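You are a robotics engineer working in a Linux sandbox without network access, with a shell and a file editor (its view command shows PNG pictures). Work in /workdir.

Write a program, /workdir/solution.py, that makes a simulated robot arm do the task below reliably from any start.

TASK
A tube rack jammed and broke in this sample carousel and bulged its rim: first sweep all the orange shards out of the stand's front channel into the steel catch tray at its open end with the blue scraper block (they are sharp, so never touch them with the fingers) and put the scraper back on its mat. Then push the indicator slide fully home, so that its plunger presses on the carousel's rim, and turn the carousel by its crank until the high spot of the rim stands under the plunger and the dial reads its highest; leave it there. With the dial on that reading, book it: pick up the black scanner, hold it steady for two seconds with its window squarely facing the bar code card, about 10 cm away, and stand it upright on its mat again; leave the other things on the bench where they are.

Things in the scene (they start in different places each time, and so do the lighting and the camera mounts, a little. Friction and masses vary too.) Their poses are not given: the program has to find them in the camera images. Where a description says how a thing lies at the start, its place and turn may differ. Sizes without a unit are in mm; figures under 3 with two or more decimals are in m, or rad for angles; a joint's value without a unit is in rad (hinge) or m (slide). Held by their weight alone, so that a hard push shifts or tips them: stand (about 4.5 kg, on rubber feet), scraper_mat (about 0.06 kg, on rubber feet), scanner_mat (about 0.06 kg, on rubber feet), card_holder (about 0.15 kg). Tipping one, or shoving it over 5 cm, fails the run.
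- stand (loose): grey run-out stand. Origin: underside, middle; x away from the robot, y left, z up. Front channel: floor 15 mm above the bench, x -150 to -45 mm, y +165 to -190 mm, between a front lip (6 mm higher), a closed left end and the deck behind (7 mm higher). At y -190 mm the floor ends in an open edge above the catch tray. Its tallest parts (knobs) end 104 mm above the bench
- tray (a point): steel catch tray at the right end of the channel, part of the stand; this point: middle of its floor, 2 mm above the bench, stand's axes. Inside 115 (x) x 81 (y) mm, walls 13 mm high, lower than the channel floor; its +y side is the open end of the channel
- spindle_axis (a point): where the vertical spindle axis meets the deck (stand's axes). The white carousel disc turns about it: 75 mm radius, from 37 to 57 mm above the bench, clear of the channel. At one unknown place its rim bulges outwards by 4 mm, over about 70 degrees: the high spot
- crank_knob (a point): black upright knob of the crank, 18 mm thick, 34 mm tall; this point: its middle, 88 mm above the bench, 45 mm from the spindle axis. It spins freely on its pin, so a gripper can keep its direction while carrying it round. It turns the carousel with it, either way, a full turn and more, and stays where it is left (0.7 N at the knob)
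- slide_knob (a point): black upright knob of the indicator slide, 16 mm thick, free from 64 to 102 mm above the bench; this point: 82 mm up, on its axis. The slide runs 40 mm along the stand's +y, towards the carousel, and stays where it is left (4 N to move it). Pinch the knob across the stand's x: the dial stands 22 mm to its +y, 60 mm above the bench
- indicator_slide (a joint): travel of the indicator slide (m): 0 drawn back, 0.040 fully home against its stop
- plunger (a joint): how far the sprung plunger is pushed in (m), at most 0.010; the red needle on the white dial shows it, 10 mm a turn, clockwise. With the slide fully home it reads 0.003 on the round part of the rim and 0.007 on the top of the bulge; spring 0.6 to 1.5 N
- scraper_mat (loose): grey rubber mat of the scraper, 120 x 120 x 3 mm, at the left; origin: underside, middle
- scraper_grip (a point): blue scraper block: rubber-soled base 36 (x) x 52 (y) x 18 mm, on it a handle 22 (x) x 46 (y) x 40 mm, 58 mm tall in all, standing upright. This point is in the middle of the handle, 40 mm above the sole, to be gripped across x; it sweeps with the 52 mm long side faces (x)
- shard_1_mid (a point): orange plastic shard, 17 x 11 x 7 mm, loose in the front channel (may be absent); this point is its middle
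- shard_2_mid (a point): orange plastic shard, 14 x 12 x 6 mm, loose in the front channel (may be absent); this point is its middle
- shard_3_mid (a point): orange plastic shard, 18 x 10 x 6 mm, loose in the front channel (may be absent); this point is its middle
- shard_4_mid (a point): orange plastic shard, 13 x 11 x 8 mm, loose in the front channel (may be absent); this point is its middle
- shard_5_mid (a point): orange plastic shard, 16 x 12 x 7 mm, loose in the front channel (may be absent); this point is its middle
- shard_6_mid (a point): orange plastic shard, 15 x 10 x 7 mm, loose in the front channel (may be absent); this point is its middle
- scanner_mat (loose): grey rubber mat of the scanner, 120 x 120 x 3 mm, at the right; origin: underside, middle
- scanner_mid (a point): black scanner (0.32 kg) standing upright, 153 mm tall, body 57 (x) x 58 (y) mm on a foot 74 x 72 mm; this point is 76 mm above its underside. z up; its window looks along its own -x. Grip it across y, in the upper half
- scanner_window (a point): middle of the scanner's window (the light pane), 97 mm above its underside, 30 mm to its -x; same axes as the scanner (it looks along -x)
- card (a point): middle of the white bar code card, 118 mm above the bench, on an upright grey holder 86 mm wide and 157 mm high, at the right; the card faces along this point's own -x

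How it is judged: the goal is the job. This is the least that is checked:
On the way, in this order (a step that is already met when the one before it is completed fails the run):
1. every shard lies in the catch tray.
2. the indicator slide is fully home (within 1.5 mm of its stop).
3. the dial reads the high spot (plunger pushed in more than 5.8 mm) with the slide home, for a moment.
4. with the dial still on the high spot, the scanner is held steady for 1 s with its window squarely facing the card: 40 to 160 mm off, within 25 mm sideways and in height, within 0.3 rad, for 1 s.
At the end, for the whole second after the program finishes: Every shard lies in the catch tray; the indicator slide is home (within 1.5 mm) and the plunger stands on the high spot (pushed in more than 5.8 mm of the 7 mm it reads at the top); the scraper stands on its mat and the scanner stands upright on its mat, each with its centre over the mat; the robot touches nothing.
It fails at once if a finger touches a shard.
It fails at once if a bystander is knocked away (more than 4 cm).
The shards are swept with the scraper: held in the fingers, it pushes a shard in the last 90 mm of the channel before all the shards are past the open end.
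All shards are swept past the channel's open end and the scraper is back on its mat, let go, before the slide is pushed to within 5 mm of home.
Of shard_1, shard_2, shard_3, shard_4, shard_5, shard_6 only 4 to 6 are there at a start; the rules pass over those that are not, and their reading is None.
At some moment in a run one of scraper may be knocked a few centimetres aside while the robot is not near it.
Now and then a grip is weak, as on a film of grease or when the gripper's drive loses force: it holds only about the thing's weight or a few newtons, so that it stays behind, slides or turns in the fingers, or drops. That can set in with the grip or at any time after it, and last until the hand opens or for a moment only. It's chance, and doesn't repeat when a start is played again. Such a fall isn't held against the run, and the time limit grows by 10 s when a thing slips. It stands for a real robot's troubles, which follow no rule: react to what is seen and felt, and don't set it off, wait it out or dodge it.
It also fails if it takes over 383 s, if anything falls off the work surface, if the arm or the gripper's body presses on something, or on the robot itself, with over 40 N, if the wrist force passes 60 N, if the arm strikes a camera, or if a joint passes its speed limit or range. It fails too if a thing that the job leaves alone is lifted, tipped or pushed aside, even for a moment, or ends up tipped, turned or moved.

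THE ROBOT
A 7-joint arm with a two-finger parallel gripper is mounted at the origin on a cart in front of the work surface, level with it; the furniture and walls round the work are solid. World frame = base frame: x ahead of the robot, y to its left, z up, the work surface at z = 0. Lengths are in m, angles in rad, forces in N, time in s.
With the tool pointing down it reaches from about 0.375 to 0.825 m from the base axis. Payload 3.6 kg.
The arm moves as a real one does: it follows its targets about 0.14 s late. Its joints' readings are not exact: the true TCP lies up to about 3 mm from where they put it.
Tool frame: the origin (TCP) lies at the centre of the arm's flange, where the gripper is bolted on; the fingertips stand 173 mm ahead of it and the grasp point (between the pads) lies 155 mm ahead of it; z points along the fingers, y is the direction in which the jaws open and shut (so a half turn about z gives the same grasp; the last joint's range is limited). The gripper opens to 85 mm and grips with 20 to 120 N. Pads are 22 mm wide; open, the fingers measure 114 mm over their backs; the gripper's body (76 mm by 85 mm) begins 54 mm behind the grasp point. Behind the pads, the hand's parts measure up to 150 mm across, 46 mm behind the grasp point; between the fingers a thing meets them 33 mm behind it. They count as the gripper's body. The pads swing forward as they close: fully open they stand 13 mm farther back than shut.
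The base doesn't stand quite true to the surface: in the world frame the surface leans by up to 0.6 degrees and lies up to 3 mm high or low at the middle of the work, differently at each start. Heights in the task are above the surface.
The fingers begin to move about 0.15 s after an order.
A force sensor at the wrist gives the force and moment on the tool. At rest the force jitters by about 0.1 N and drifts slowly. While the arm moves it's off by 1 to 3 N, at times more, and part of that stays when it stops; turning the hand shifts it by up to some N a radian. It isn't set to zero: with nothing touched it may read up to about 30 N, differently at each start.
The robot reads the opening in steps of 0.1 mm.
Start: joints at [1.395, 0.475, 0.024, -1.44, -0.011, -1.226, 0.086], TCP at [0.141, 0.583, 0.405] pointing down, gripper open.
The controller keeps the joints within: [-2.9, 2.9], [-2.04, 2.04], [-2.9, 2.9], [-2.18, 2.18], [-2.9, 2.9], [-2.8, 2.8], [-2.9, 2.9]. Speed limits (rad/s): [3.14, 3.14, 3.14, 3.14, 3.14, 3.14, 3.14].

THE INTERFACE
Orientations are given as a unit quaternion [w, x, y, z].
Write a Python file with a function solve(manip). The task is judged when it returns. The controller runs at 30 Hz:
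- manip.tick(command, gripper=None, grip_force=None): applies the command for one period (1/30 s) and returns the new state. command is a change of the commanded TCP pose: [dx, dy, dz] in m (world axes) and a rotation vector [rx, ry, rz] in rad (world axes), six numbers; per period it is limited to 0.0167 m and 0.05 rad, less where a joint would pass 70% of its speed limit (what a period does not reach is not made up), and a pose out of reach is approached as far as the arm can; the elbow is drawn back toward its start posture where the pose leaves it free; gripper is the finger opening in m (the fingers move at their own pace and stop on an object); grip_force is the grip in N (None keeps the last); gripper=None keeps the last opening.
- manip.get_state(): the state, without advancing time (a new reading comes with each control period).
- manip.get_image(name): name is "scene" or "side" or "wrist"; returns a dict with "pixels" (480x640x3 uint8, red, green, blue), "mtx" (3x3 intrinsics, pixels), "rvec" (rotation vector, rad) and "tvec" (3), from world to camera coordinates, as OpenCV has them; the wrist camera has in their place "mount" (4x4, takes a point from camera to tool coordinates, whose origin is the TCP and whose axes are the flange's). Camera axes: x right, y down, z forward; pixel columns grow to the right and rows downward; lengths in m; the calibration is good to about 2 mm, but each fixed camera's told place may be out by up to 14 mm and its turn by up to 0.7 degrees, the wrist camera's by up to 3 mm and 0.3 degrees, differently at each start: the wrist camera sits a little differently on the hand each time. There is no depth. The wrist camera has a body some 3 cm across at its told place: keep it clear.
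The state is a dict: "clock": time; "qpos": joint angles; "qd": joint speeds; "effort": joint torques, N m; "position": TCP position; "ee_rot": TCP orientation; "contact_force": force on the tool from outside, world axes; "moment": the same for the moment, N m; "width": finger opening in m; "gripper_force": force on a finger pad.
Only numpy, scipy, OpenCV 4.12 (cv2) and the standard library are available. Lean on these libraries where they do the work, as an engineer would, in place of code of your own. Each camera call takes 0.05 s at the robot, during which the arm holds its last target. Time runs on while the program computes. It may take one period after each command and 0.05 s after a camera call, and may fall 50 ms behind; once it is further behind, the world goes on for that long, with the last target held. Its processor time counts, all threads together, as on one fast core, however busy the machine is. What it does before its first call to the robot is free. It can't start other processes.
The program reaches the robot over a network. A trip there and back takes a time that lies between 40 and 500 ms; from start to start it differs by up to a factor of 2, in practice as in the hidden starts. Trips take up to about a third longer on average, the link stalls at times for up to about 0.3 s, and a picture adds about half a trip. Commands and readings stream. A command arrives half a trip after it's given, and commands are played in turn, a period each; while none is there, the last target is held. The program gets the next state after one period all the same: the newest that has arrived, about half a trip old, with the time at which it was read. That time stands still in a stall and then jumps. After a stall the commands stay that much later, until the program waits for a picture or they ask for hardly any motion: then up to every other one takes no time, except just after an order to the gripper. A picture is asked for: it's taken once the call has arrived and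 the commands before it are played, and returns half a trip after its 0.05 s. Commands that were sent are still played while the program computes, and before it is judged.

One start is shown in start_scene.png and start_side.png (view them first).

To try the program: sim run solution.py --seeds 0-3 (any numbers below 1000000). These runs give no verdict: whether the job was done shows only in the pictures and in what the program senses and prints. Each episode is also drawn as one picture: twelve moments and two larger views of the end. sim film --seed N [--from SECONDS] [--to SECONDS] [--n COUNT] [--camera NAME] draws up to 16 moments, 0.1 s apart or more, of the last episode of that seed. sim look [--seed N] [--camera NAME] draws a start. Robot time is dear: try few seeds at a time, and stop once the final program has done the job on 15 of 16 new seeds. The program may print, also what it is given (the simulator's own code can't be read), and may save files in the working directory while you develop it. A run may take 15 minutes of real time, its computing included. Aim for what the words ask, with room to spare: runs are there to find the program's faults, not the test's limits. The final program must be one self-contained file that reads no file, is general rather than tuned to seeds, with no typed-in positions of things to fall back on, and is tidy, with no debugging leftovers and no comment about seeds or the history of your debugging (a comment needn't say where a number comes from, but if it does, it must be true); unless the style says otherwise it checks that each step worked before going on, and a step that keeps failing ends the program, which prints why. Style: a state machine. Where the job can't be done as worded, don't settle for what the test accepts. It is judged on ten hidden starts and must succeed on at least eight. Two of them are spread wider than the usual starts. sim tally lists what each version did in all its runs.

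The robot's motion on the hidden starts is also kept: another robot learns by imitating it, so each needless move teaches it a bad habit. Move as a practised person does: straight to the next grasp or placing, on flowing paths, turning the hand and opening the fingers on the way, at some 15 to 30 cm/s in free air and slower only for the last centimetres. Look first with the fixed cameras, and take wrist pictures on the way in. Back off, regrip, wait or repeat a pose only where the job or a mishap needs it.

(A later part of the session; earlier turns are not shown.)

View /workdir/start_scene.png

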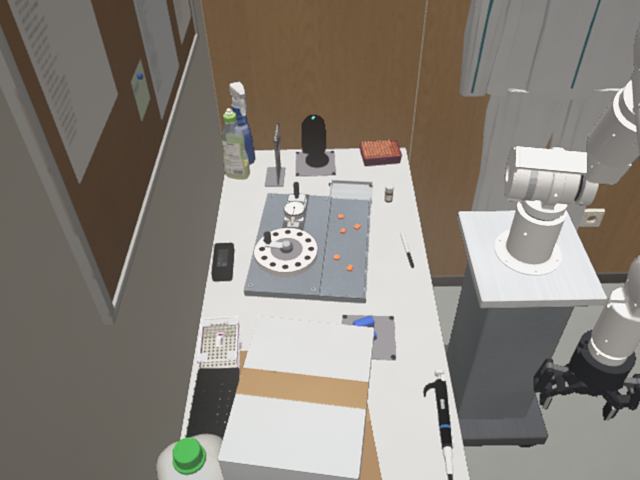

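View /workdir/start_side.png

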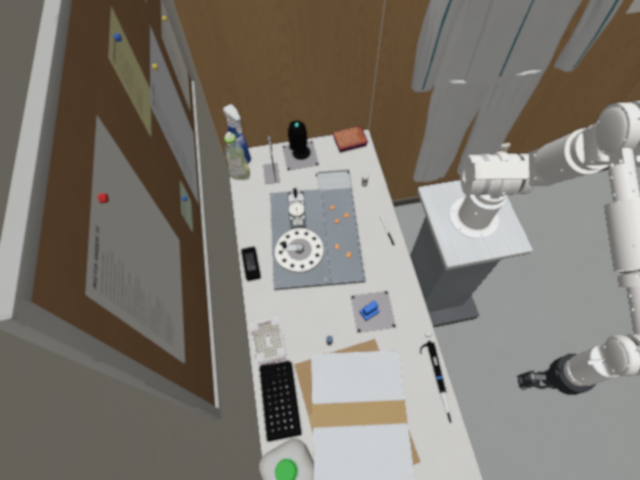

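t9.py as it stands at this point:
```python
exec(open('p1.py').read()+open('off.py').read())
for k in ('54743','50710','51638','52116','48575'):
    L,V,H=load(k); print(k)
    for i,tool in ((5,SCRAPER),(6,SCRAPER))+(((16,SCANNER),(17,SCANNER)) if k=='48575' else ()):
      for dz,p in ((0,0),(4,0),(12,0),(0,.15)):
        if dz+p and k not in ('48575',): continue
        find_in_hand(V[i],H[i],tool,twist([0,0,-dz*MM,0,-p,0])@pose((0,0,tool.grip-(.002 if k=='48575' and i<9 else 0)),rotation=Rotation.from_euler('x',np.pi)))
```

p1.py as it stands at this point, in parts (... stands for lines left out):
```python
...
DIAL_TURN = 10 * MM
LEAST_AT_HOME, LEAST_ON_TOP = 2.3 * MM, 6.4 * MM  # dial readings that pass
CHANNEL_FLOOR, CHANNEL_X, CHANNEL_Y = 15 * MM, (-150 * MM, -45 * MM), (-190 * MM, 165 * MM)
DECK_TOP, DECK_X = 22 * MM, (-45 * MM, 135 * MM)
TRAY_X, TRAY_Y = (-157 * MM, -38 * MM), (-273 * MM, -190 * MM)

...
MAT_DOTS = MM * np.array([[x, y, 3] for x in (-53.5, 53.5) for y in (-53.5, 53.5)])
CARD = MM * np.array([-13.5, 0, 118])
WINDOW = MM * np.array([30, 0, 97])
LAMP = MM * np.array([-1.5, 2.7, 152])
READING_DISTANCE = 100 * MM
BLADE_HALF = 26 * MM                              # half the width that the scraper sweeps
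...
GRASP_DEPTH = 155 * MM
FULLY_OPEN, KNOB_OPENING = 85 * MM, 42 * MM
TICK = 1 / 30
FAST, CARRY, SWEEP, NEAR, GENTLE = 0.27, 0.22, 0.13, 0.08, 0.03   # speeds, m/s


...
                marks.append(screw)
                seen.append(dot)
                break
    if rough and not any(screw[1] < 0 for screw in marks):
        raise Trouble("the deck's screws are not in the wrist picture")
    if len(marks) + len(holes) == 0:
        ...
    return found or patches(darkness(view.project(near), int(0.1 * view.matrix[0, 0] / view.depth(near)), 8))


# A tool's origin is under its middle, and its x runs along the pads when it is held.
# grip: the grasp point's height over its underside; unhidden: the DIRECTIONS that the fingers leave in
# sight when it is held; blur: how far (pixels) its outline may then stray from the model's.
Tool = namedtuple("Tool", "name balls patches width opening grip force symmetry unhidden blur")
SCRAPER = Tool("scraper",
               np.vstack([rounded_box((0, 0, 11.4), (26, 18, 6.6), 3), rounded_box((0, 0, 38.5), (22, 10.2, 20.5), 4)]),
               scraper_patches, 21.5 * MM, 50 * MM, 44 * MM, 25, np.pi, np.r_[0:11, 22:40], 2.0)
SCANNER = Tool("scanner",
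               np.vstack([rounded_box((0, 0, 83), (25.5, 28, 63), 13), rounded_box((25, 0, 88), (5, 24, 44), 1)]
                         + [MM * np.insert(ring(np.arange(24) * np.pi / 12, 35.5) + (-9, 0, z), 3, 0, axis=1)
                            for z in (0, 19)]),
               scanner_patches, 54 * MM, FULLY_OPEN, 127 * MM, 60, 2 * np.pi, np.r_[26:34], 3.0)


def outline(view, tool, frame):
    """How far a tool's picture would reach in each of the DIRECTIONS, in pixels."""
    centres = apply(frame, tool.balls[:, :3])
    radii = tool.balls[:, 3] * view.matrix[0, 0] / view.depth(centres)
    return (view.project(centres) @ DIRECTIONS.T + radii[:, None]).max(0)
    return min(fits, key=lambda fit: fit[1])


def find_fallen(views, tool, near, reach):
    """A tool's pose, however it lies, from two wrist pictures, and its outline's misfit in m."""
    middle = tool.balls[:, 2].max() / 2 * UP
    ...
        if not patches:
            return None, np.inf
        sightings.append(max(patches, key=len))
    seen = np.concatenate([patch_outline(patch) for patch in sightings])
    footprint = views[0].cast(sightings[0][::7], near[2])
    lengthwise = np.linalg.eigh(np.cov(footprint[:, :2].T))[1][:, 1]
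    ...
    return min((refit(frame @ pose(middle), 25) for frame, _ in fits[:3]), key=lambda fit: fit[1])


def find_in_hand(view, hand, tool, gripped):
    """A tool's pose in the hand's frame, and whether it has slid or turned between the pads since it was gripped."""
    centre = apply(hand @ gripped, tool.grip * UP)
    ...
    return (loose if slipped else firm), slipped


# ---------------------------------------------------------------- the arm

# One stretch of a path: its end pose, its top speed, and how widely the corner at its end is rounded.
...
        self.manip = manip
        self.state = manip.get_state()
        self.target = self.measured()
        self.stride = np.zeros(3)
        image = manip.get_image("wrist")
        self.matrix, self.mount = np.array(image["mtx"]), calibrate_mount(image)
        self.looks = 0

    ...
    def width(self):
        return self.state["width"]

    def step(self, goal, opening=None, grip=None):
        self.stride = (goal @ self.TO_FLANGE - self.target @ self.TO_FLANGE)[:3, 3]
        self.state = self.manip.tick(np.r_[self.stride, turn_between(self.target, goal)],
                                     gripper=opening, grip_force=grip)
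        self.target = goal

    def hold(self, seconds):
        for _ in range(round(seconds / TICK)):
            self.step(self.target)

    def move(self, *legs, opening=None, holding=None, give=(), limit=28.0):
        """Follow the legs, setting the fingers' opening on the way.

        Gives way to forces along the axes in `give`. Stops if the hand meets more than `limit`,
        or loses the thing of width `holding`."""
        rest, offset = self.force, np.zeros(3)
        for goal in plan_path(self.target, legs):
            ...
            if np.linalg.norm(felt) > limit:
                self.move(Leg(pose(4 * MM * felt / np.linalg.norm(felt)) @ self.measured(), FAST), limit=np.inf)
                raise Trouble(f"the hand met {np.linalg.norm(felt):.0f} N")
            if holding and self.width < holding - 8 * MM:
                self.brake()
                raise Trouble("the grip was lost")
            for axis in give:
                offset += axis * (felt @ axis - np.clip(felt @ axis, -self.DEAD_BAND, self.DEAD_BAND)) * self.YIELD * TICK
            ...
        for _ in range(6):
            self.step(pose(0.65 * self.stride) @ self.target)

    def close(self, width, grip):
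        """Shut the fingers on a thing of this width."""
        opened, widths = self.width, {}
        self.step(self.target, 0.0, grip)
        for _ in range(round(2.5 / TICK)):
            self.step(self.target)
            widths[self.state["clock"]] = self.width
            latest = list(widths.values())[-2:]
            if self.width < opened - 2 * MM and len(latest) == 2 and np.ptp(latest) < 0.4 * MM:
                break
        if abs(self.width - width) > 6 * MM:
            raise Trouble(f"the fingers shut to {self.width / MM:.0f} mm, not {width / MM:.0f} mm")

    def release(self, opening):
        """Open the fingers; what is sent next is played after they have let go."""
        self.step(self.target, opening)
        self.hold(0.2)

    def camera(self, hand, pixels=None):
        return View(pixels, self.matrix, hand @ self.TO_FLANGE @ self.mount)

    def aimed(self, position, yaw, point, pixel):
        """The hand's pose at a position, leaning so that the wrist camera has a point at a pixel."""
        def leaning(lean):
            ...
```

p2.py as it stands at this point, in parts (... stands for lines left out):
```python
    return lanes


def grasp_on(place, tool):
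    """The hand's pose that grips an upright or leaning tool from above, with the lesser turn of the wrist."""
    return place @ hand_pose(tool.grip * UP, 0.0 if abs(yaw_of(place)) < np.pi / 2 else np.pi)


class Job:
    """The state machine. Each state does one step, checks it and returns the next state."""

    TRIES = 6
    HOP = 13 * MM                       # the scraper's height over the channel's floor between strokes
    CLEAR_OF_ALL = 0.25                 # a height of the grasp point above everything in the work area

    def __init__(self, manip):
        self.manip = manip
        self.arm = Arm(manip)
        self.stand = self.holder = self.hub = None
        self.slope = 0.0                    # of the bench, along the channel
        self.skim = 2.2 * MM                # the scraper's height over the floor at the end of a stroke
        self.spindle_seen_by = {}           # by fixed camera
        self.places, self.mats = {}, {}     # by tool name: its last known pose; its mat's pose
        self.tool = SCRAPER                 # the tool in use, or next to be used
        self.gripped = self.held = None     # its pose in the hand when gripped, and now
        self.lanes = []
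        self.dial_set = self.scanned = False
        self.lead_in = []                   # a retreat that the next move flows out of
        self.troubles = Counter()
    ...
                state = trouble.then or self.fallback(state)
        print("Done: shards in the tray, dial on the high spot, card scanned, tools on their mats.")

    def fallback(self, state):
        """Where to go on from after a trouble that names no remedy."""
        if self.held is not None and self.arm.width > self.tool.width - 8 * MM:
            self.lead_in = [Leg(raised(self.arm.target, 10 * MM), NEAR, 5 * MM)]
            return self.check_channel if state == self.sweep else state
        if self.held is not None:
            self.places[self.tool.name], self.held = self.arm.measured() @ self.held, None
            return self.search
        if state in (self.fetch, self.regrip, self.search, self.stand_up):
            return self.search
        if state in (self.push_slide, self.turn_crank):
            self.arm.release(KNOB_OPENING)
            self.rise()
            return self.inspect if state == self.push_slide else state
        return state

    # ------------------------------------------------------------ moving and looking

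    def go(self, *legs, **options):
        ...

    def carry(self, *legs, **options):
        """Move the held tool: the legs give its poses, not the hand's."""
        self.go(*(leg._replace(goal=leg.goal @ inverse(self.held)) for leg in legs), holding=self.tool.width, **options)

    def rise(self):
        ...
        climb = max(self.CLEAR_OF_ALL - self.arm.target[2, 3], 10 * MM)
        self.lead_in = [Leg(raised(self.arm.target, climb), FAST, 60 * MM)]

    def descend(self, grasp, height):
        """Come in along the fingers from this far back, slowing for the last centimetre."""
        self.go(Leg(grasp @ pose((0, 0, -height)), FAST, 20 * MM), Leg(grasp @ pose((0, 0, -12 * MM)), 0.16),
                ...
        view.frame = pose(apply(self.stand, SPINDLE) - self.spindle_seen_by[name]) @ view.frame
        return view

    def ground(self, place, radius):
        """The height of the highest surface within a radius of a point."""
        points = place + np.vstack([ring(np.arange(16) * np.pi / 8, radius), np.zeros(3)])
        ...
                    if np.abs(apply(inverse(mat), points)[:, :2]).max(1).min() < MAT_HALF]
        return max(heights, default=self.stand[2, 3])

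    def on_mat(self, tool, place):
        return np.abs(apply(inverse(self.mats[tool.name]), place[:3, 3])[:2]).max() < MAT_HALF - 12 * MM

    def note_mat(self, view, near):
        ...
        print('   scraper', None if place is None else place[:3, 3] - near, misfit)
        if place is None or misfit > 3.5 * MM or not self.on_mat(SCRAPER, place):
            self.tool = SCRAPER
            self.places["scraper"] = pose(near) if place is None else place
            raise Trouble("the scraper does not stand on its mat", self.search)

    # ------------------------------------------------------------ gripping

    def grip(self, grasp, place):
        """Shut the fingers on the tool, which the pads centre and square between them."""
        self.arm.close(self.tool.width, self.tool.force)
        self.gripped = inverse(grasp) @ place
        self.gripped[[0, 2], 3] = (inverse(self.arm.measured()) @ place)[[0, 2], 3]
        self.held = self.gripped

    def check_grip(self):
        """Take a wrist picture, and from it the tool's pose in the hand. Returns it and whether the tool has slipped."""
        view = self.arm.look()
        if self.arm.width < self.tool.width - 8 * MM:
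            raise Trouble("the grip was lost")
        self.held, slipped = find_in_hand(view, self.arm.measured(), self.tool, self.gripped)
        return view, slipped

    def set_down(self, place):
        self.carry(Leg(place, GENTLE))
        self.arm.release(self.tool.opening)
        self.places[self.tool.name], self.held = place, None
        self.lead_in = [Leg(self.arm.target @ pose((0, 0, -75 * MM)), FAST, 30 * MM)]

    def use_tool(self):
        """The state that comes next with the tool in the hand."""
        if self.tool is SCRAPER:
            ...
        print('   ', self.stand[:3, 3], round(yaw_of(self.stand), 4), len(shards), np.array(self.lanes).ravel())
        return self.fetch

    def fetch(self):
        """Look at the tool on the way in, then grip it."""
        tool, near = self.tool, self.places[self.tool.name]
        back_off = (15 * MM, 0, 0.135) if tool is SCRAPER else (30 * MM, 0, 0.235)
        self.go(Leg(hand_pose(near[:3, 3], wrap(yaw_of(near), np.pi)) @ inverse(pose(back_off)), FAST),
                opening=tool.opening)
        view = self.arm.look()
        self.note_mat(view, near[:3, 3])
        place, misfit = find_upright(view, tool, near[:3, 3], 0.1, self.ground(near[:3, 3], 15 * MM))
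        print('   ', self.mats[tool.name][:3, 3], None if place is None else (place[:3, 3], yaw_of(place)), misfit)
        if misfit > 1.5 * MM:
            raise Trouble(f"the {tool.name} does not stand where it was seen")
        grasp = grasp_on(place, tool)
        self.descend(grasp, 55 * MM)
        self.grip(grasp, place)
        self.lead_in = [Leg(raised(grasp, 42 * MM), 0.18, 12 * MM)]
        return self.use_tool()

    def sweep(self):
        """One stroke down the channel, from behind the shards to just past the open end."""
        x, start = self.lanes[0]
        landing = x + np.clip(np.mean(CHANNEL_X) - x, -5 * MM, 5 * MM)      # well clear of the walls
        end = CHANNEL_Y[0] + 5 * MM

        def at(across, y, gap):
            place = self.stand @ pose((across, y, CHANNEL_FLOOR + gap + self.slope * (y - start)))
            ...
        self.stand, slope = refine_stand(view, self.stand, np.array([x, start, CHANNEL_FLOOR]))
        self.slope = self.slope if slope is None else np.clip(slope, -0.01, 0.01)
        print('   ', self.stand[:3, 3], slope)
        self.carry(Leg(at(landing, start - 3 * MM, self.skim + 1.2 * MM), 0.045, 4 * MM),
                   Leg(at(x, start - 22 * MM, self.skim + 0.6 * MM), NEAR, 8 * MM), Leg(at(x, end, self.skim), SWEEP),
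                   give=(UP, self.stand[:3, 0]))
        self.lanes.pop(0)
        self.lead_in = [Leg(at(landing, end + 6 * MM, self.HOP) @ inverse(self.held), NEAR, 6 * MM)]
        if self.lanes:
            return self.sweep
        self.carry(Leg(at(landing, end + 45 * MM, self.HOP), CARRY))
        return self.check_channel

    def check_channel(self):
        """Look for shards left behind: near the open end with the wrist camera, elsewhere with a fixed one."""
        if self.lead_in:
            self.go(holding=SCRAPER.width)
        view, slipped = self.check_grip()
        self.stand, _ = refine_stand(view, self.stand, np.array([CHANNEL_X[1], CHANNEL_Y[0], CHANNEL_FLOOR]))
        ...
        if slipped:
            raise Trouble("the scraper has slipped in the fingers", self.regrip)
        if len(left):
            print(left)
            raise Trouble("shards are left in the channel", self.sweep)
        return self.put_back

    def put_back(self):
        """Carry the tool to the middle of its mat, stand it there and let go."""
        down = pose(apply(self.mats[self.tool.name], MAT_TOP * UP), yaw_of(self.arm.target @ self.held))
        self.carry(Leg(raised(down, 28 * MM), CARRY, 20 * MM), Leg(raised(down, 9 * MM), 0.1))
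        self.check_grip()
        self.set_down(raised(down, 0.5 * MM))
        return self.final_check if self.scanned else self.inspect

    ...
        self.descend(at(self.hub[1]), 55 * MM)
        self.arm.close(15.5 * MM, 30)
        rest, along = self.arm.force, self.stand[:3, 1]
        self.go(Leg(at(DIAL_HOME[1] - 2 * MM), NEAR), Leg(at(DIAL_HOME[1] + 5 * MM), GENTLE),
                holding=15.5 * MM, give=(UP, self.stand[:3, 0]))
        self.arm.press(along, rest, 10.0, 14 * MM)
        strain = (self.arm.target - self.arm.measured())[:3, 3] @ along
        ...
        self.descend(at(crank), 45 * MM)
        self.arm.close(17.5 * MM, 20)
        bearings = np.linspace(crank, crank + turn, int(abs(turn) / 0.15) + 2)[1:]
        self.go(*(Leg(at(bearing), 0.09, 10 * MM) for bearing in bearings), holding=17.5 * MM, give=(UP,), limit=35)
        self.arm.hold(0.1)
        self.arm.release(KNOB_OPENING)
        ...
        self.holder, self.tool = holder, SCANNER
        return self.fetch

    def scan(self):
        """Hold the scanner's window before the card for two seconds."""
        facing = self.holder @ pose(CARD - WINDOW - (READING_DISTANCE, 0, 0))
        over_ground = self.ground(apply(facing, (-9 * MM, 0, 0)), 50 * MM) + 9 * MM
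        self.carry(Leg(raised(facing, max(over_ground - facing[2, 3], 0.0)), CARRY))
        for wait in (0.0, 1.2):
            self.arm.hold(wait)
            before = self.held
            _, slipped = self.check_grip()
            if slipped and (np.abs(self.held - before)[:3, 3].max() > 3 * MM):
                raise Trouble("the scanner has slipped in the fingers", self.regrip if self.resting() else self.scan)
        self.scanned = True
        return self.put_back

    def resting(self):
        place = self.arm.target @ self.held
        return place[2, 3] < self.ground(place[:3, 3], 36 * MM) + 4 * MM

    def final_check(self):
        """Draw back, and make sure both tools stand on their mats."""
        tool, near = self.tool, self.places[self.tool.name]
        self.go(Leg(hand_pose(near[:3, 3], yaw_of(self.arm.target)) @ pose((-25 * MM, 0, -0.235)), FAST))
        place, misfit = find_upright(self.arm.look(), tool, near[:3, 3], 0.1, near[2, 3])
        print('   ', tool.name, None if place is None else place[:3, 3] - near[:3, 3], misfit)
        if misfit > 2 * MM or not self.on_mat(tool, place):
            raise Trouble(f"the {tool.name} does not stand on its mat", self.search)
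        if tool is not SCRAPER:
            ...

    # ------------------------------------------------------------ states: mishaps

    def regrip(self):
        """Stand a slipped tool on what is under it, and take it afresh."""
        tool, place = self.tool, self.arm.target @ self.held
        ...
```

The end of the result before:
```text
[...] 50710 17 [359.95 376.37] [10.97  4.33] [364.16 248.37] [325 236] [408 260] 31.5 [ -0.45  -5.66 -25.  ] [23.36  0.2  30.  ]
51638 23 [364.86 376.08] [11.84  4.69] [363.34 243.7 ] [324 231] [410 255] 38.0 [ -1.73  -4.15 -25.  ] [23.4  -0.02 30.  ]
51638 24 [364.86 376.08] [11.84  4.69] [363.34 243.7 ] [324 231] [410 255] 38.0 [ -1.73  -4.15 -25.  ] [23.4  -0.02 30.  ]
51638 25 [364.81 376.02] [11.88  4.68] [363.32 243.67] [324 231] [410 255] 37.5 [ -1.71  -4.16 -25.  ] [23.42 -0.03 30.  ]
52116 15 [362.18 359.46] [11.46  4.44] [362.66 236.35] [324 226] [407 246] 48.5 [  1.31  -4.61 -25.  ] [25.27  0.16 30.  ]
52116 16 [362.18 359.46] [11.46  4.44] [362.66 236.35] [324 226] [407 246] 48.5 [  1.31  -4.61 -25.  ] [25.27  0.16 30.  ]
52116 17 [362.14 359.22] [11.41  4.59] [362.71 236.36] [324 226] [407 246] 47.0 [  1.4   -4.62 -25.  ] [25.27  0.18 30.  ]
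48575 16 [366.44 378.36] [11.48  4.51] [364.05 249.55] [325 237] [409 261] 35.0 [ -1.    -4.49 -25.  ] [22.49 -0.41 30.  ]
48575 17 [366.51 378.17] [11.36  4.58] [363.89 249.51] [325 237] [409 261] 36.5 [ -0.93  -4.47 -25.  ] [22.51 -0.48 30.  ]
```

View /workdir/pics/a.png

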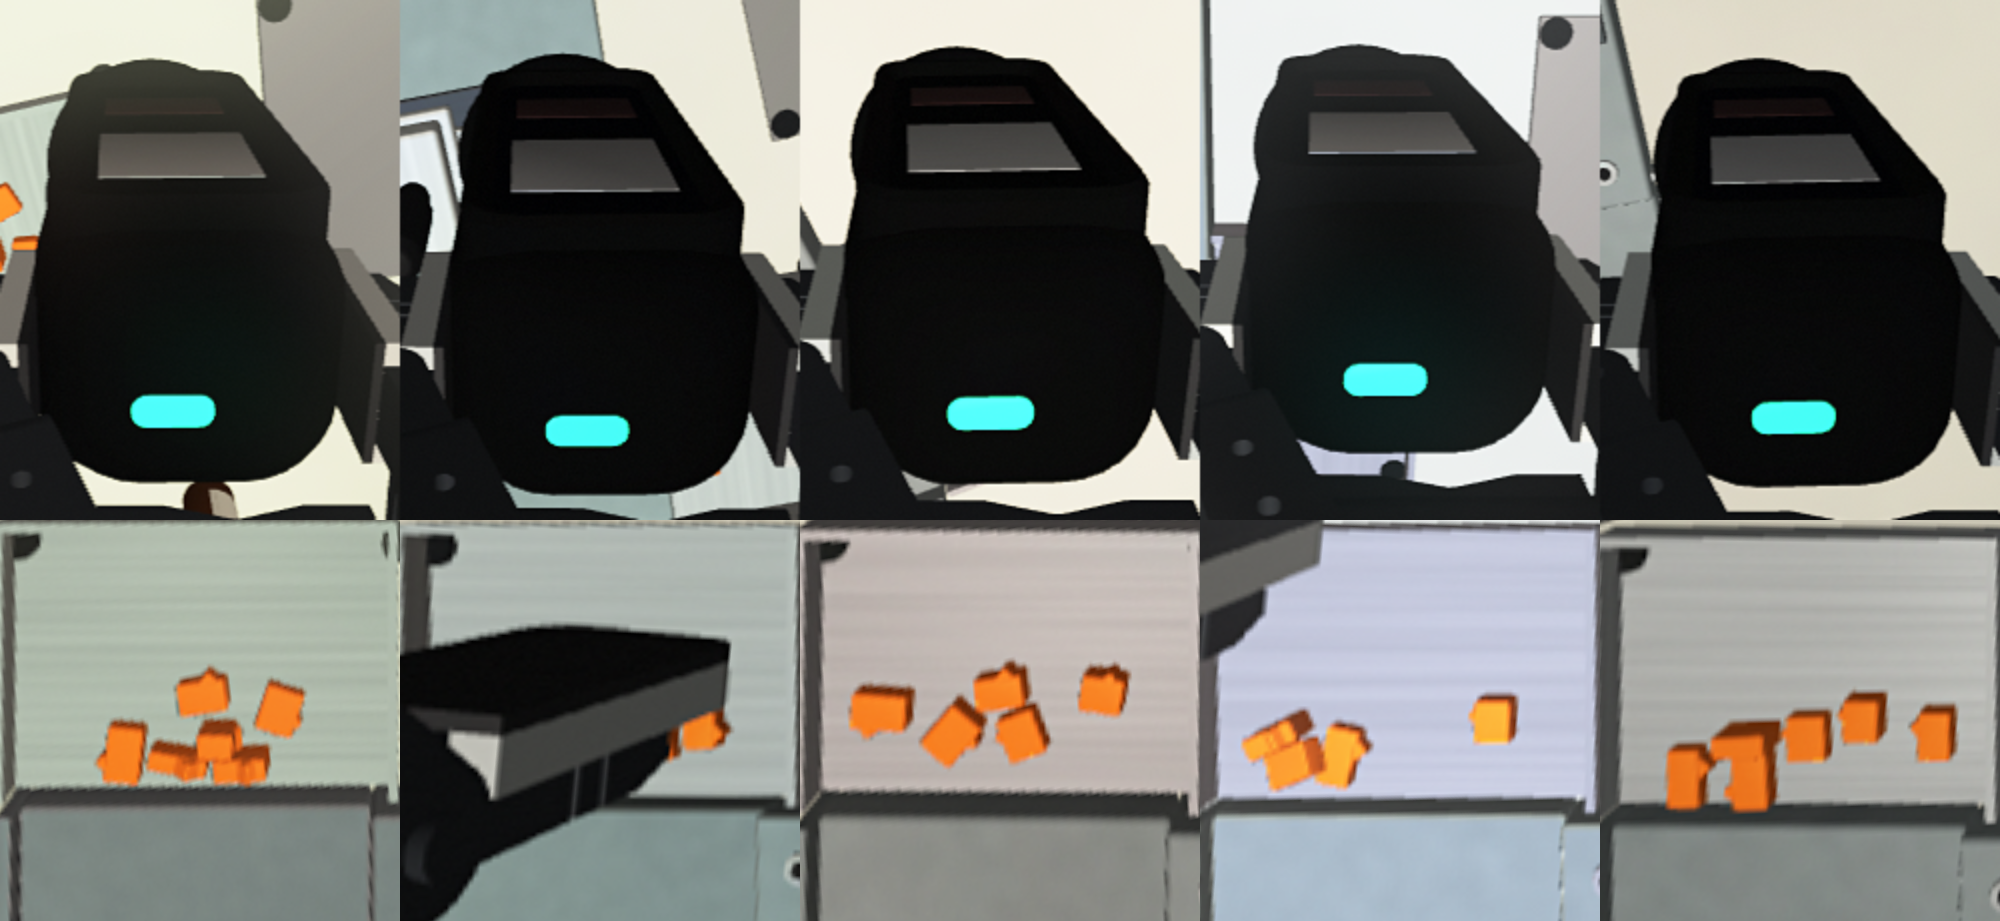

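```bash
cd /workdir; python3 - <<'E'
def rep(a,b):
    global s
    assert a in s,a
    s=s.replace(a,b)
def between(a,b,new):
    global s
    i=s.index(a); j=s.index(b,i); s=s[:i]+new+s[j:]
s=open('p1.py').read()
rep("LAMP = MM * np.array([-1.5, 2.7, 152])","LAMP, PANE = MM * np.array([[-1, 4.5, 152], [22.8, 0, 97]])     # the marks seen of it in the hand\nLAMP_SPREAD = 3.4 * MM                            # standard deviation of the lamp along its length")
rep("0.27, 0.22, 0.13, 0.08, 0.03","0.27, 0.22, 0.16, 0.08, 0.03")
rep('''    if rough and not any(screw[1] < 0 for screw in marks):''','''    if rough and len(marks) < 2:''')
between("# A tool's origin","def outline",'''# A tool's origin is under its middle, and its x runs along the pads when it is held.
# foot: the radius it stands on; grip: the grasp point's height over its underside;
# misfit: how far its outline in a wrist picture may stray from that of its balls.
Tool = namedtuple("Tool", "name balls patches foot width opening grip force symmetry misfit")
SCRAPER = Tool("scraper",
               np.vstack([rounded_box((0, 0, 11.4), (26, 18, 6.6), 3), rounded_box((0, 0, 38.5), (22, 10.2, 20.5), 4)]),
               scraper_patches, foot=24 * MM, width=21.5 * MM, opening=50 * MM, grip=44 * MM, force=25,
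               symmetry=np.pi, misfit=1.2 * MM)
SCANNER = Tool("scanner",
               np.vstack([rounded_box((0, 0, 83), (25.5, 28, 63), 13), rounded_box((25, 0, 88), (5, 24, 44), 1)]
                         + [MM * np.insert(ring(np.arange(24) * np.pi / 12, 35.5) + (-9, 0, z), 3, 0, axis=1)
                            for z in (0, 19)]),
               scanner_patches, foot=40 * MM, width=54 * MM, opening=FULLY_OPEN, grip=127 * MM, force=60,
               symmetry=2 * np.pi, misfit=2.2 * MM)


''')
between("def find_fallen","    seen = np.concatenate",'''def sighting(view, tool, near):
    """The patch of a wrist picture that is nearest a point and of the tool's size, or None."""
    size = np.prod(np.ptp(tool.balls[:, 1:3], axis=0)) * (view.matrix[0, 0] / view.depth(near)) ** 2
    patches = [p for p in tool.patches(view, near) if 0.25 < len(p) / size < 3 and p[:, 1].max() < len(view.pixels) - 2]
    return min(patches, key=lambda p: np.linalg.norm(view.cast(p.mean(0), near[2]) - near), default=None)


def find_fallen(views, sightings, tool, near):
    """A tool's pose, however it lies, from its patches in two wrist pictures, and its outline's misfit in m."""
    middle = tool.balls[:, 2].max() / 2 * UP
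''')
between("def find_in_hand","# ---------------------------------------------------------------- the arm",'''def scraper_misses(view, expected):
    """For the held scraper: a function from its pose to how far that is from the picture, or None if it is gone."""
    centre = apply(expected, SCRAPER.grip * UP)
    patches = [p for p in scraper_patches(view, centre) if np.abs(p - view.project(centre)).max(1).min() < 60]
    if not patches:
        return None
    seen, unhidden = patch_outline(max(patches, key=len)), np.r_[0:11, 22:40]       # a finger hides the rest
    return lambda frame: (outline(view, SCRAPER, frame) - seen)[unhidden] / 2


def scanner_misses(view, expected):
    """The same for the held scanner. It is as black as the hand, so its lamp and window pane stand in for it."""
    lamp_at, pane_at = view.project(apply(expected, [LAMP, PANE]))
    lamps = [b for b in blobs(lamp_mask(view), 100) if np.linalg.norm(b.mean(0) - lamp_at) < 130]
    if not lamps:
        return None
    lamp = max(lamps, key=len)
    corner = np.int32(pane_at - (70, 75))
    area = view.value[corner[1]:corner[1] + 150, corner[0]:corner[0] + 140]
    panes = [b.mean(0) + corner for step in (20, 35, 50) for b in blobs(area > np.percentile(area, 25) + step, 700)
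             if b.min() > 0 and (b.max(0) < (139, 149)).all() and abs(b[:, 0].mean() - 70) < 15 and np.ptp(b[:, 0]) > 55]

    def misses(frame):
        marks = apply(frame, [LAMP, PANE])
        spread = LAMP_SPREAD * view.matrix[0, 0] / view.depth(marks[0])
        return np.r_[view.project(marks[0]) - lamp.mean(0), (spread - lamp[:, 0].std()) / 0.4,
                     (view.project(marks[1]) - panes[0]) / 1.5 if panes else []]

    return misses


def find_in_hand(view, hand, tool, gripped):
    """A tool's pose in the hand's frame, and whether it has slid or turned between the pads since it was gripped."""
    misses = (scraper_misses if tool is SCRAPER else scanner_misses)(view, hand @ gripped)
    if misses is None:
        raise Trouble(f"the {tool.name} is not seen in the hand")

    def fit(*spread):
        def moved(e):
            return twist(np.r_[e[:3] * spread[:3], 0, e[3] * spread[3], 0]) @ gripped

        result = least_squares(lambda e: np.r_[misses(hand @ moved(e)), e], np.zeros(4), loss="soft_l1", max_nfev=20)
        return moved(result.x), result.x * spread, result.cost

    firm, shift, firm_cost = fit(1.5 * MM, 1.5 * MM, 0.5 * MM, 1e-4)
    loose, slip, loose_cost = fit(*((10 * MM, 1.5 * MM, 15 * MM, 0.15) if tool is SCRAPER else (1.5 * MM, 1.5 * MM, 15 * MM, 0.05)))
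    print('   inhand', shift * [1e3, 1e3, 1e3, 57], round(firm_cost, 1), slip * [1e3, 1e3, 1e3, 57], round(loose_cost, 1))
    slipped = abs(shift[0]) > 6 * MM or (firm_cost > loose_cost + 2.5 and (abs(slip[2]) > 3.5 * MM or abs(slip[3]) > 0.09))
    return (loose if slipped else firm), slipped


''')
rep('''        self.stride = np.zeros(3)
        image''','''        self.stride = np.zeros(3)
        self.grip = 0.0
        image''')
rep('''    def step(self, goal, opening=None, grip=None):''','''    @property
    def weak(self):
        return self.state["gripper_force"] < 0.35 * self.grip

    def step(self, goal, opening=None, grip=None):''')
rep("holding=None, give=()","holding=False, give=()")
rep("or loses the thing of width `holding`.","or if, `holding` something, its grip goes weak or empty.")
rep('''            if holding and self.width < holding - 8 * MM:
                self.brake()
                raise Trouble("the grip was lost")''','''            if holding and (self.weak or self.width < 5 * MM):
                self.brake()
                raise Trouble("the grip went slack")''')
between("    def close(","    def release",'''    def close(self, width, grip):
        """Shut the fingers on a thing of this width; if the grip feels weak, open them a little and shut again."""
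        self.grip = grip
        for _ in range(3):
            widths = {}
            self.step(self.target, 0.0, grip)
            opened = self.width
            for _ in range(round(2.5 / TICK)):
                self.step(self.target)
                widths[self.state["clock"]] = self.width
                calm = 8 if self.weak else 2
                if self.width < opened - 2 * MM and len(widths) >= calm and np.ptp([*widths.values()][-calm:]) < 0.5 * MM:
                    break
            if abs(self.width - width) > 6 * MM:
                raise Trouble(f"the fingers shut to {self.width / MM:.0f} mm, not {width / MM:.0f} mm")
            if not self.weak:
                return
            self.release(width + 12 * MM)
            self.hold(0.5)
        raise Trouble("the grip stays weak")

''')
open('p1.py','w').write(s)

s=open('p2.py').read()
between("def grasp_on","class Job",'''def grasp_on(place, tool):
    """The hand's pose that grips an upright or leaning tool from above, with the lesser turn of the wrist."""
    return place @ hand_pose(tool.grip * UP, wrap(yaw_of(place), tool.symmetry) - yaw_of(place))


def grasp_on_lying(place, tool, floor):
    """The hand's pose that grips a lying tool with the jaws level and the fingers leaning towards its foot."""
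    axis = place[:3, 2]
    jaws = np.cross(UP, axis) / np.linalg.norm(np.cross(UP, axis))
    fingers = np.cross(jaws, axis) * np.cos(np.pi / 6) - axis * np.sin(np.pi / 6)
    camera_side = np.cross(jaws, fingers)
    flip = 1 if camera_side[:2] @ place[:2, 3] > -0.5 * np.linalg.norm(place[:2, 3]) else -1
    grasp = np.eye(4)
    grasp[:3] = np.c_[flip * camera_side, flip * jaws, fingers, apply(place, tool.grip * UP)]
    tips = apply(grasp, [(11 * MM, 0, 18 * MM), (-11 * MM, 0, 18 * MM)])[:, 2].min()
    intrusion = (tool.balls[:, 3] - apply(inverse(grasp) @ place, tool.balls[:, :3])[:, 2]).max()
    return grasp @ pose((0, 0, -max((floor - tips) / -fingers[2], intrusion - 28 * MM, 0.0)))


''')
between("    def fallback","    # ------------------------------------------------------------ moving",'''    def fallback(self, state):
        """Where to go on from after a trouble that names no remedy."""
        self.lead_in = []
        if self.held is not None and state not in (self.check_hold, self.stand_up):
            return self.check_hold
        if self.held is not None or state in (self.fetch, self.regrip, self.search, self.stand_up):
            if self.held is not None:
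                self.places[self.tool.name], self.held = self.arm.measured() @ self.held, None
            self.arm.release(max(self.tool.opening, self.arm.width))
            return self.search
        if state in (self.push_slide, self.turn_crank):
            self.arm.release(KNOB_OPENING)
            self.rise(0.17)
            return self.inspect if state == self.push_slide else state
        return state

''')
rep("for leg in legs), holding=self.tool.width, **options)","for leg in legs), holding=True, **options)")
between("    def rise","    def descend",'''    def rise(self, height):
        """Have the next move begin by climbing straight up to this height."""
        climb = height - self.arm.target[2, 3]
        self.lead_in = [Leg(raised(self.arm.target, climb), FAST, climb / 3)] if climb > 5 * MM else []

    def lift(self):
        """Have the next move begin by lifting the held tool to where it can travel.

        From the bench or a mat, that is high enough for the fingers to clear a tool that stays behind."""
        place = self.arm.target @ self.held
        ground = self.ground(place[:3, 3], self.tool.foot).max()
        climb = ground + (self.HOP if ground > self.stand[2, 3] + 10 * MM else 42 * MM) - place[2, 3]
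        self.lead_in = [Leg(raised(self.arm.target, climb), 0.18, climb / 3.5)] if climb > 3 * MM else []

''')
between("    def ground","    def on_mat",'''    def ground(self, centre, radius):
        """The surface's height at a point and on two circles round it."""
        points = centre + np.vstack([np.zeros(3)] + [ring(np.arange(24) * np.pi / 12, r) for r in (radius / 2, radius)])
        x, y, _ = apply(inverse(self.stand), points).T
        heights = np.full(len(points), self.stand[2, 3])
        for mat in self.mats.values():
            offsets = np.abs(apply(inverse(mat), points)[:, :2]).max(1)
            heights[offsets < 2 * MAT_HALF] = mat[2, 3]
            heights[offsets < MAT_HALF] += MAT_TOP
        for (x0, x1), (y0, y1), height in ((TRAY_X, TRAY_Y, CHANNEL_FLOOR), (STAND_X, STAND_Y, DECK_TOP),
                                           (CHANNEL_X, CHANNEL_Y, CHANNEL_FLOOR)):
            heights[(x > x0) & (x < x1) & (y > y0) & (y < y1)] = self.stand[2, 3] + height
        return heights

    def on_tray(self, centre, radius):
        x, y, _ = apply(inverse(self.stand), centre)
        return TRAY_X[0] - radius < x < TRAY_X[1] + radius and TRAY_Y[0] - radius < y < TRAY_Y[1] + radius

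''')
rep("MAT_HALF - 12 * MM","MAT_HALF - 10 * MM")
rep('''            self.places["scraper"] = pose(near) if place is None else place
            raise Trouble("the scraper does not stand on its mat", self.search)''','''            self.places["scraper"] = pose(near) if place is None else place
            raise Trouble("the scraper does not stand on its mat", self.fetch)''')
between("    def grip(","    def set_down",'''    def grip(self, grasp, place):
        """Shut the fingers on the tool, which the pads centre and square between them."""
        self.arm.close(self.tool.width, self.tool.force)
        self.gripped = inverse(grasp) @ place
        self.gripped[[0, 2], 3] = (inverse(self.arm.measured()) @ place)[[0, 2], 3]
        self.held = self.gripped
        self.lift()

    def check_grip(self):
        """Take a wrist picture, and from it the tool's pose in the hand.

        Returns the picture, and whether the tool has slipped or is weakly held."""
        view = self.arm.look()
        if self.arm.width < self.tool.width - 8 * MM:
            last, self.held = self.lost_at if self.lost_at is not None else self.arm.measured() @ self.held, None
            self.places[self.tool.name] = pose(last[:3, 3] * (1, 1, 0), yaw_of(last))
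            self.rise(self.tool.grip + 0.09)
            raise Trouble(f"the {self.tool.name} is out of the fingers", self.fetch)
        self.held, slipped = find_in_hand(view, self.arm.measured(), self.tool, self.gripped)
        return view, slipped or self.arm.weak

''')
rep("self.lost_at if self.lost_at is not None else self.arm.measured() @ self.held","self.arm.last_grip @ self.held")
between("    def fetch(","    def sweep",'''    def fetch(self):
        """Look at the tool on the way in, then grip it."""
        tool, near = self.tool, self.places[self.tool.name]
        floor = self.ground(near[:3, 3], 0.0)[0]
        back_off = (15 * MM, 0, 0.132) if tool is SCRAPER else (30 * MM, 0, 0.232)
        self.go(Leg(hand_pose(np.r_[near[:2, 3], floor], wrap(yaw_of(near), tool.symmetry)) @ inverse(pose(back_off)), FAST),
                opening=tool.opening)
        view = self.arm.look()
        self.note_mat(view, near[:3, 3])
        floor = self.ground(near[:3, 3], 0.0)[0]
        place, misfit = find_upright(view, tool, near[:3, 3], 0.13, floor)
        if place is not None and abs(self.ground(place[:3, 3], 0.0)[0] - floor) > MM:
            place, misfit = find_upright(view, tool, place[:3, 3], 0.05, self.ground(place[:3, 3], 0.0)[0])
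        print('   ', self.mats[tool.name][:3, 3], None if place is None else (place[:3, 3], yaw_of(place)), misfit)
        if misfit > tool.misfit:
            self.places[tool.name] = near if place is None else place
            raise Trouble(f"the {tool.name} is not seen standing there")
        grasp = grasp_on(place, tool)
        self.places[tool.name] = place
        self.descend(grasp, 55 * MM)
        self.grip(grasp, place)
        return self.use_tool()

''')
rep('''        self.carry(Leg(at(landing, start - 3 * MM, self.skim + 1.2 * MM), 0.045, 4 * MM),
                   Leg(at(x, start - 22 * MM, self.skim + 0.6 * MM), NEAR, 8 * MM), Leg(at(x, end, self.skim), SWEEP),
                   give=(UP, self.stand[:3, 0]))
''','''        try:
            self.carry(Leg(at(landing, start - 3 * MM, self.skim + 1.2 * MM), 0.045, 4 * MM),
                       Leg(at(x, start - 22 * MM, self.skim + 0.6 * MM), NEAR, 8 * MM), Leg(at(x, end, self.skim), SWEEP),
                       give=(UP, self.stand[:3, 0]))
        except Trouble as trouble:
            if self.arm.weak:
                raise
            self.skim += 0.7 * MM
            self.lift()
            raise Trouble(str(trouble), self.check_channel) from None
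''')
rep("            self.go(holding=SCRAPER.width)","            self.carry()")
rep('''            print(left)
''','''            print(left)
            if self.troubles["check_channel"] > self.troubles["sweep"]:      # it may be riding over them
                self.skim = max(self.skim - 0.7 * MM, 0.8 * MM)
''')
rep('''self.set_down(raised(down, 0.5 * MM))''','''self.set_down(raised(down, 0.8 * MM))''')
rep('''Leg(at(DIAL_HOME[1] + 5 * MM), GENTLE),
                holding=15.5 * MM,''','''Leg(at(DIAL_HOME[1] + 7 * MM), 0.04),
                holding=True,''')
rep("holding=17.5 * MM","holding=True")
between("    def scan(","    def final_check",'''    def scan(self):
        """Hold the scanner's window before the card for two seconds, a little high if the stand is in its foot's way."""
        facing = self.holder @ pose(CARD - WINDOW - (READING_DISTANCE, 0, 0))
        over_ground = self.ground(facing[:3, 3], SCANNER.foot + 15 * MM).max() + 9 * MM
        self.carry(Leg(raised(facing, max(over_ground - facing[2, 3], 0.0)), CARRY))
        aimed = self.held
        for wait in (0.0, 1.3):
            self.arm.hold(wait)
            _, slipped = self.check_grip()
            if self.arm.weak or (slipped and np.abs(self.held - aimed)[:3, 3].max() > 5 * MM):
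                raise Trouble("the scanner has slipped in the fingers", self.after_slip())
        self.scanned = True
        return self.put_back

''')
rep("misfit > 2 * MM or not","misfit > tool.misfit or not")
rep("does not stand on its mat\", self.search)","does not stand on its mat\", self.fetch)")
between("    def regrip(","def solve",'''    def after_slip(self):
        """A tool that hangs firmly after a short slide can be used as it is; otherwise it is taken afresh."""
        slide = self.held[2, 3] - self.gripped[2, 3]
        firm = self.tool is SCANNER and not self.arm.weak and slide < 12 * MM and self.troubles["scan"] < 1
        return self.use_tool() if firm else self.regrip

    def check_hold(self):
        """After a jolt or a slack grip, see how the tool lies in the hand."""
        _, slipped = self.check_grip()
        if slipped:
            return self.after_slip()
        self.lift()
        return self.use_tool()

    def regrip(self):
        """Stand the tool on the nearest flat ground on the way to its mat, and grip it afresh."""
        tool, place = self.tool, self.arm.target @ self.held
        for spot in np.linspace(place[:3, 3], self.mats[tool.name][:3, 3], 40):
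            ground = self.ground(spot, tool.foot)
            if np.ptp(ground) < 4 * MM and not self.on_tray(spot, tool.foot):
                break
        flat = pose(np.r_[spot[:2], ground.max() + MM], yaw_of(place))
        self.go(Leg(pose((flat - place)[:3, 3] * (1, 1, 0)) @ self.arm.target, NEAR, 5 * MM),
                Leg(flat @ inverse(self.held), GENTLE), limit=18)
        if self.arm.width < tool.width - 8 * MM:
            raise Trouble(f"the {tool.name} dropped")
        self.places[tool.name], self.held = flat, None
        self.arm.release(tool.width + 16 * MM)
        grasp = grasp_on(flat, tool)
        self.go(Leg(grasp, NEAR), limit=18)
        self.grip(grasp, flat)
        return self.use_tool()

    def search(self):
        """Find a tool that fell or was knocked, from two points of view above it."""
        tool = self.tool
        near = np.r_[self.places[tool.name][:2, 3], 35 * MM]
        self.rise(self.CLEAR_OF_ALL)
        views, sightings = [], []
        for sideways in (40 * MM, -40 * MM):
            spot = near * (1, 1, 0) + (-0.05, -sideways * np.sign(near[1]), self.CLEAR_OF_ALL + 0.04)
            self.go(Leg(self.arm.aimed(spot + 2 * self.scatter(self.search), 0.0, near, (345, 150)), FAST))
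            views.append(self.arm.look())
            sightings.append(sighting(views[-1], tool, near))
            if sightings[-1] is None:
                self.widen_search(near)
            near = views[-1].cast(sightings[-1].mean(0), near[2])
            self.places[tool.name] = pose(near)
            if sightings[-1].min() == 0 or sightings[-1][:, 0].max() == views[-1].pixels.shape[1] - 1:
                raise Trouble(f"the {tool.name} is at the edge of the picture")
        place, misfit = find_fallen(views, sightings, tool, near)
        print('   fallen', place, misfit)
        if misfit > 1.5 * tool.misfit:
            raise Trouble(f"what is seen does not have the {tool.name}'s shape")
        balls = apply(place, tool.balls[:, :3]) - np.outer(tool.balls[:, 3], UP)
        lowest = balls[balls[:, 2].argmin()]
        sight = views[0].frame[:3, 3] + views[1].frame[:3, 3] - 2 * near
        place = pose(sight / sight[2] * np.clip(self.ground(lowest, 0.0)[0] - lowest[2], -8 * MM, 8 * MM)) @ place
        self.places[tool.name] = place
        if tool.name not in self.mats:
            self.note_mat(views[-1], place[:3, 3])
        if tilt_of(place) > 0.7:
            return self.stand_up
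        if tilt_of(place) < 0.1 and self.troubles["fetch"] < 2:
            return self.fetch
        grasp = grasp_on(place, tool)
        self.go(Leg(grasp @ pose((0, 0, -0.1)), FAST), opening=tool.opening)
        self.descend(grasp, 55 * MM)
        self.grip(grasp, place)
        return self.use_tool()

    def widen_search(self, near):
        """Ask the side camera where the tool went."""
        side = self.fixed_view("side")
        spots = [side.cast(patch.mean(0), near[2]) for patch in self.tool.patches(side, near)]
        spots = [spot for spot in spots if np.linalg.norm(spot - near) < 0.3]
        self.places[self.tool.name] = pose(min(spots, key=lambda spot: np.linalg.norm(spot - near), default=near))
        raise Trouble(f"the {self.tool.name} is not in the wrist picture")

    def stand_up(self):
        """Grip a lying tool at a slant, turn it upright in the air and stand it on its mat."""
        tool, place = self.tool, self.places[self.tool.name]
        ground = self.ground(apply(place, tool.grip * UP), 30 * MM).max()
        among_shards = ground > self.stand[2, 3] + 10 * MM and tool is SCRAPER
        grasp = grasp_on_lying(place, tool, ground + (9 * MM if among_shards else 4 * MM))
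        across = tool is SCANNER or abs(place[:3, 1] @ grasp[:3, 1]) > 0.7
        self.go(Leg(raised(grasp @ pose((0, 0, -0.07)), 0.03), FAST), opening=tool.opening if across else 70 * MM)
        self.descend(grasp, 45 * MM)
        self.arm.close(tool.width if across else 45 * MM, 100)
        self.held = inverse(grasp) @ place
        mat = apply(self.mats[tool.name], (MAT_TOP + 2 * MM) * UP)
        outward = mat - apply(self.stand, (np.mean(CHANNEL_X), 0, 0))       # the wrist stays over the channel
        slant = inverse(self.held)[:3, 2]
        down = pose(mat, np.arctan2(outward[1], outward[0]) - np.arctan2(slant[1], slant[0]))
        aloft = raised(place, tool.grip + 50 * MM)
        upright = Rotation.align_vectors([UP], [place[:3, 2]])[0] * Rotation.from_matrix(place[:3, :3])
        swung = pose(np.r_[apply(place, tool.grip * UP)[:2], ground + 60 * MM], rotation=upright)
        self.carry(Leg(aloft, 0.15, 20 * MM), Leg(raised(down, 60 * MM), 0.15, 20 * MM), Leg(raised(down, 12 * MM), NEAR))
        self.carry(Leg(down, GENTLE))
        self.arm.press(-UP, self.arm.force, 3.0, 6 * MM)
        self.arm.release(FULLY_OPEN if tool is SCANNER or not across else tool.opening)
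        self.places[tool.name], self.held = down, None
        clear = self.arm.target @ pose((0, 0, -60 * MM))
        self.lead_in = [Leg(clear, 0.15, 20 * MM), Leg(raised(clear, 80 * MM), FAST, 30 * MM)]
        return self.fetch


''')
rep('''        upright = Rotation.align_vectors([UP], [place[:3, 2]])[0] * Rotation.from_matrix(place[:3, :3])
        swung = pose(np.r_[apply(place, tool.grip * UP)[:2], ground + 60 * MM], rotation=upright)
''','')
rep("        self.dial_set = self.scanned = False","        self.scanned = False")
open('p2.py','w').write(s)
s=open('p1.py').read()
rep("DECK_TOP, DECK_X = 22 * MM, (-45 * MM, 135 * MM)","DECK_TOP, STAND_X, STAND_Y = 22 * MM, (-156 * MM, 135 * MM), (-190 * MM, 170 * MM)")
rep('''        self.grip = 0.0
''','''        self.grip, self.last_grip = 0.0, None      # the force asked for; the hand's pose when it last felt it
''')
rep('''        self.target = goal

''','''        self.target = goal
        if not self.weak and self.width > 5 * MM:
            self.last_grip = self.measured()

''')
open('p1.py','w').write(s)
E
cat > t9.py <<'E'
exec(open('p1.py').read()+open('off.py').read())
for k in ('54743','50710','51638','52116','48575'):
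    L,V,H=load(k); print(k)
    I=[i for i,x in enumerate(L['img']) if x[0]=='wrist' and .05<x[2]['width']<.056 and x[2]['gripper_force']>5]
    for i in I:
      for dz,p in ((0,0),(4,0),(12,0),(25,0),(0,.15)):
        if dz+p and (k,i)!=('48575',16): continue
        print(find_in_hand(V[i],H[i],SCANNER,twist([0,0,-dz*MM,0,-p,0])@pose((0,0,SCANNER.grip),rotation=Rotation.from_euler('x',np.pi)))[1],end='')
    G=I[0]-2; S0={'54743':(.5681,.0192,.0029,.1157),'50710':(.5387,-.0222,.0007,-.0919),'51638':(.5379,.0652,-.0013,.0816),'52116':(.5572,-.0124,.0054,-.0955),'48575':(.564,.035,.003,-.1118)}[k]
    S,_=refine_stand(V[G],pose(S0[:3],S0[3]),SPINDLE); print('G',np.degrees([find_crank(V[G],S),find_bulge(V[G],S)])); S,_=refine_stand(V[G-1],S,SPINDLE); print('F',np.degrees([find_crank(V[G-1],S),find_bulge(V[G-1],S)]))
    f=np.array([(t[2]['gripper_force']) for t in L['tick'] if .013<t[2]['width']<.056 and t[2]['gripper_force']>0]); print(np.sort(f)[:12])
E
python3 t9.py
```

```text
54743
   inhand [ 0.35 -0.03  0.03 -0.  ] 0.8 [ 0.68 -0.11 -0.8  -0.83] 0.6
False   inhand [ 0.6   0.03  0.12 -0.  ] 1.7 [ 0.54 -0.01 -0.48 -1.6 ] 0.8
FalseG [192.   270.96]
F [345.5   62.65]
[ 0.28  0.44  1.01  7.15  7.95 22.86 22.86 22.87 22.88 22.89 22.89 22.96]
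50710
   inhand [-2.1  -0.04 -0.32  0.  ] 2.5 [ 0.14 -0.43 -3.91 -0.66] 0.4
False   inhand [-2.07 -0.14 -0.33  0.  ] 2.8 [ 0.1  -0.51 -3.73 -0.43] 0.6
False   inhand [ 0.49 -0.95  0.04 -0.  ] 1.7 [ 0.16 -0.89  0.66  0.28] 1.6
FalseG [146.   272.72]
F [  8.   134.77]
[ 0.    0.46  6.71  8.05 12.04 23.26 23.31 23.31 23.32 23.33 23.41 23.43]
51638
   inhand [-0.32  0.24 -0.25  0.  ] 2.4 [ 1.37 -0.05 -2.8   0.01] 1.1
False   inhand [-0.32  0.24 -0.25  0.  ] 2.4 [ 1.37 -0.05 -2.8   0.01] 1.1
False   inhand [-0.3   0.22 -0.25  0.  ] 2.5 [ 1.42 -0.08 -2.86 -0.03] 1.2
FalseG [120.   269.18]
F [334.   125.95]
[0.22 0.92 1.73 1.99 2.4  2.49 2.9  2.99 3.   3.12 3.19 3.26]
52116
   inhand [ 2.3  -0.06  0.    0.  ] 1.8 [1.85 0.03 0.95 0.49] 1.8
False   inhand [ 2.3  -0.06  0.    0.  ] 1.8 [1.85 0.03 0.95 0.49] 1.8
False   inhand [ 2.36 -0.08  0.02 -0.  ] 1.7 [1.8  0.04 1.13 0.47] 1.7
FalseG [192.   264.81]
F [ 9.   80.15]
[ 0.51  0.94  6.61  8.32 12.23 23.63 23.66 23.66 23.68 23.69 23.69 23.71]
48575
   inhand [-0.04 -0.07 -0.01 -0.  ] 0.9 [ 0.59 -0.23 -1.38 -1.03] 0.6
False   inhand [ 2.5  -0.51  0.3  -0.  ] 3.2 [ 0.64 -0.26  2.38 -1.16] 0.6
False   inhand [ 8.24 -1.44  0.69 -0.  ] 14.5 [ 0.68 -0.31  9.89 -1.42] 0.8
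True   inhand [17.14 -2.89  2.12 -0.  ] 37.8 [ 0.58 -0.39 22.17 -1.78] 1.3
True   inhand [-3.16 -0.03 -0.37  0.  ] 11.2 [ 1.35 -0.42 -3.02  6.27] 2.1
True   inhand [ 0.   -0.06  0.01 -0.  ] 0.7 [ 0.47 -0.18 -1.08 -0.94] 0.5
FalseG [110.   266.68]
F [ 25.   181.39]
[ 0.    0.19  1.59  2.12  9.21 21.31 21.38 21.4  21.4  21.41 21.41 21.42]
```

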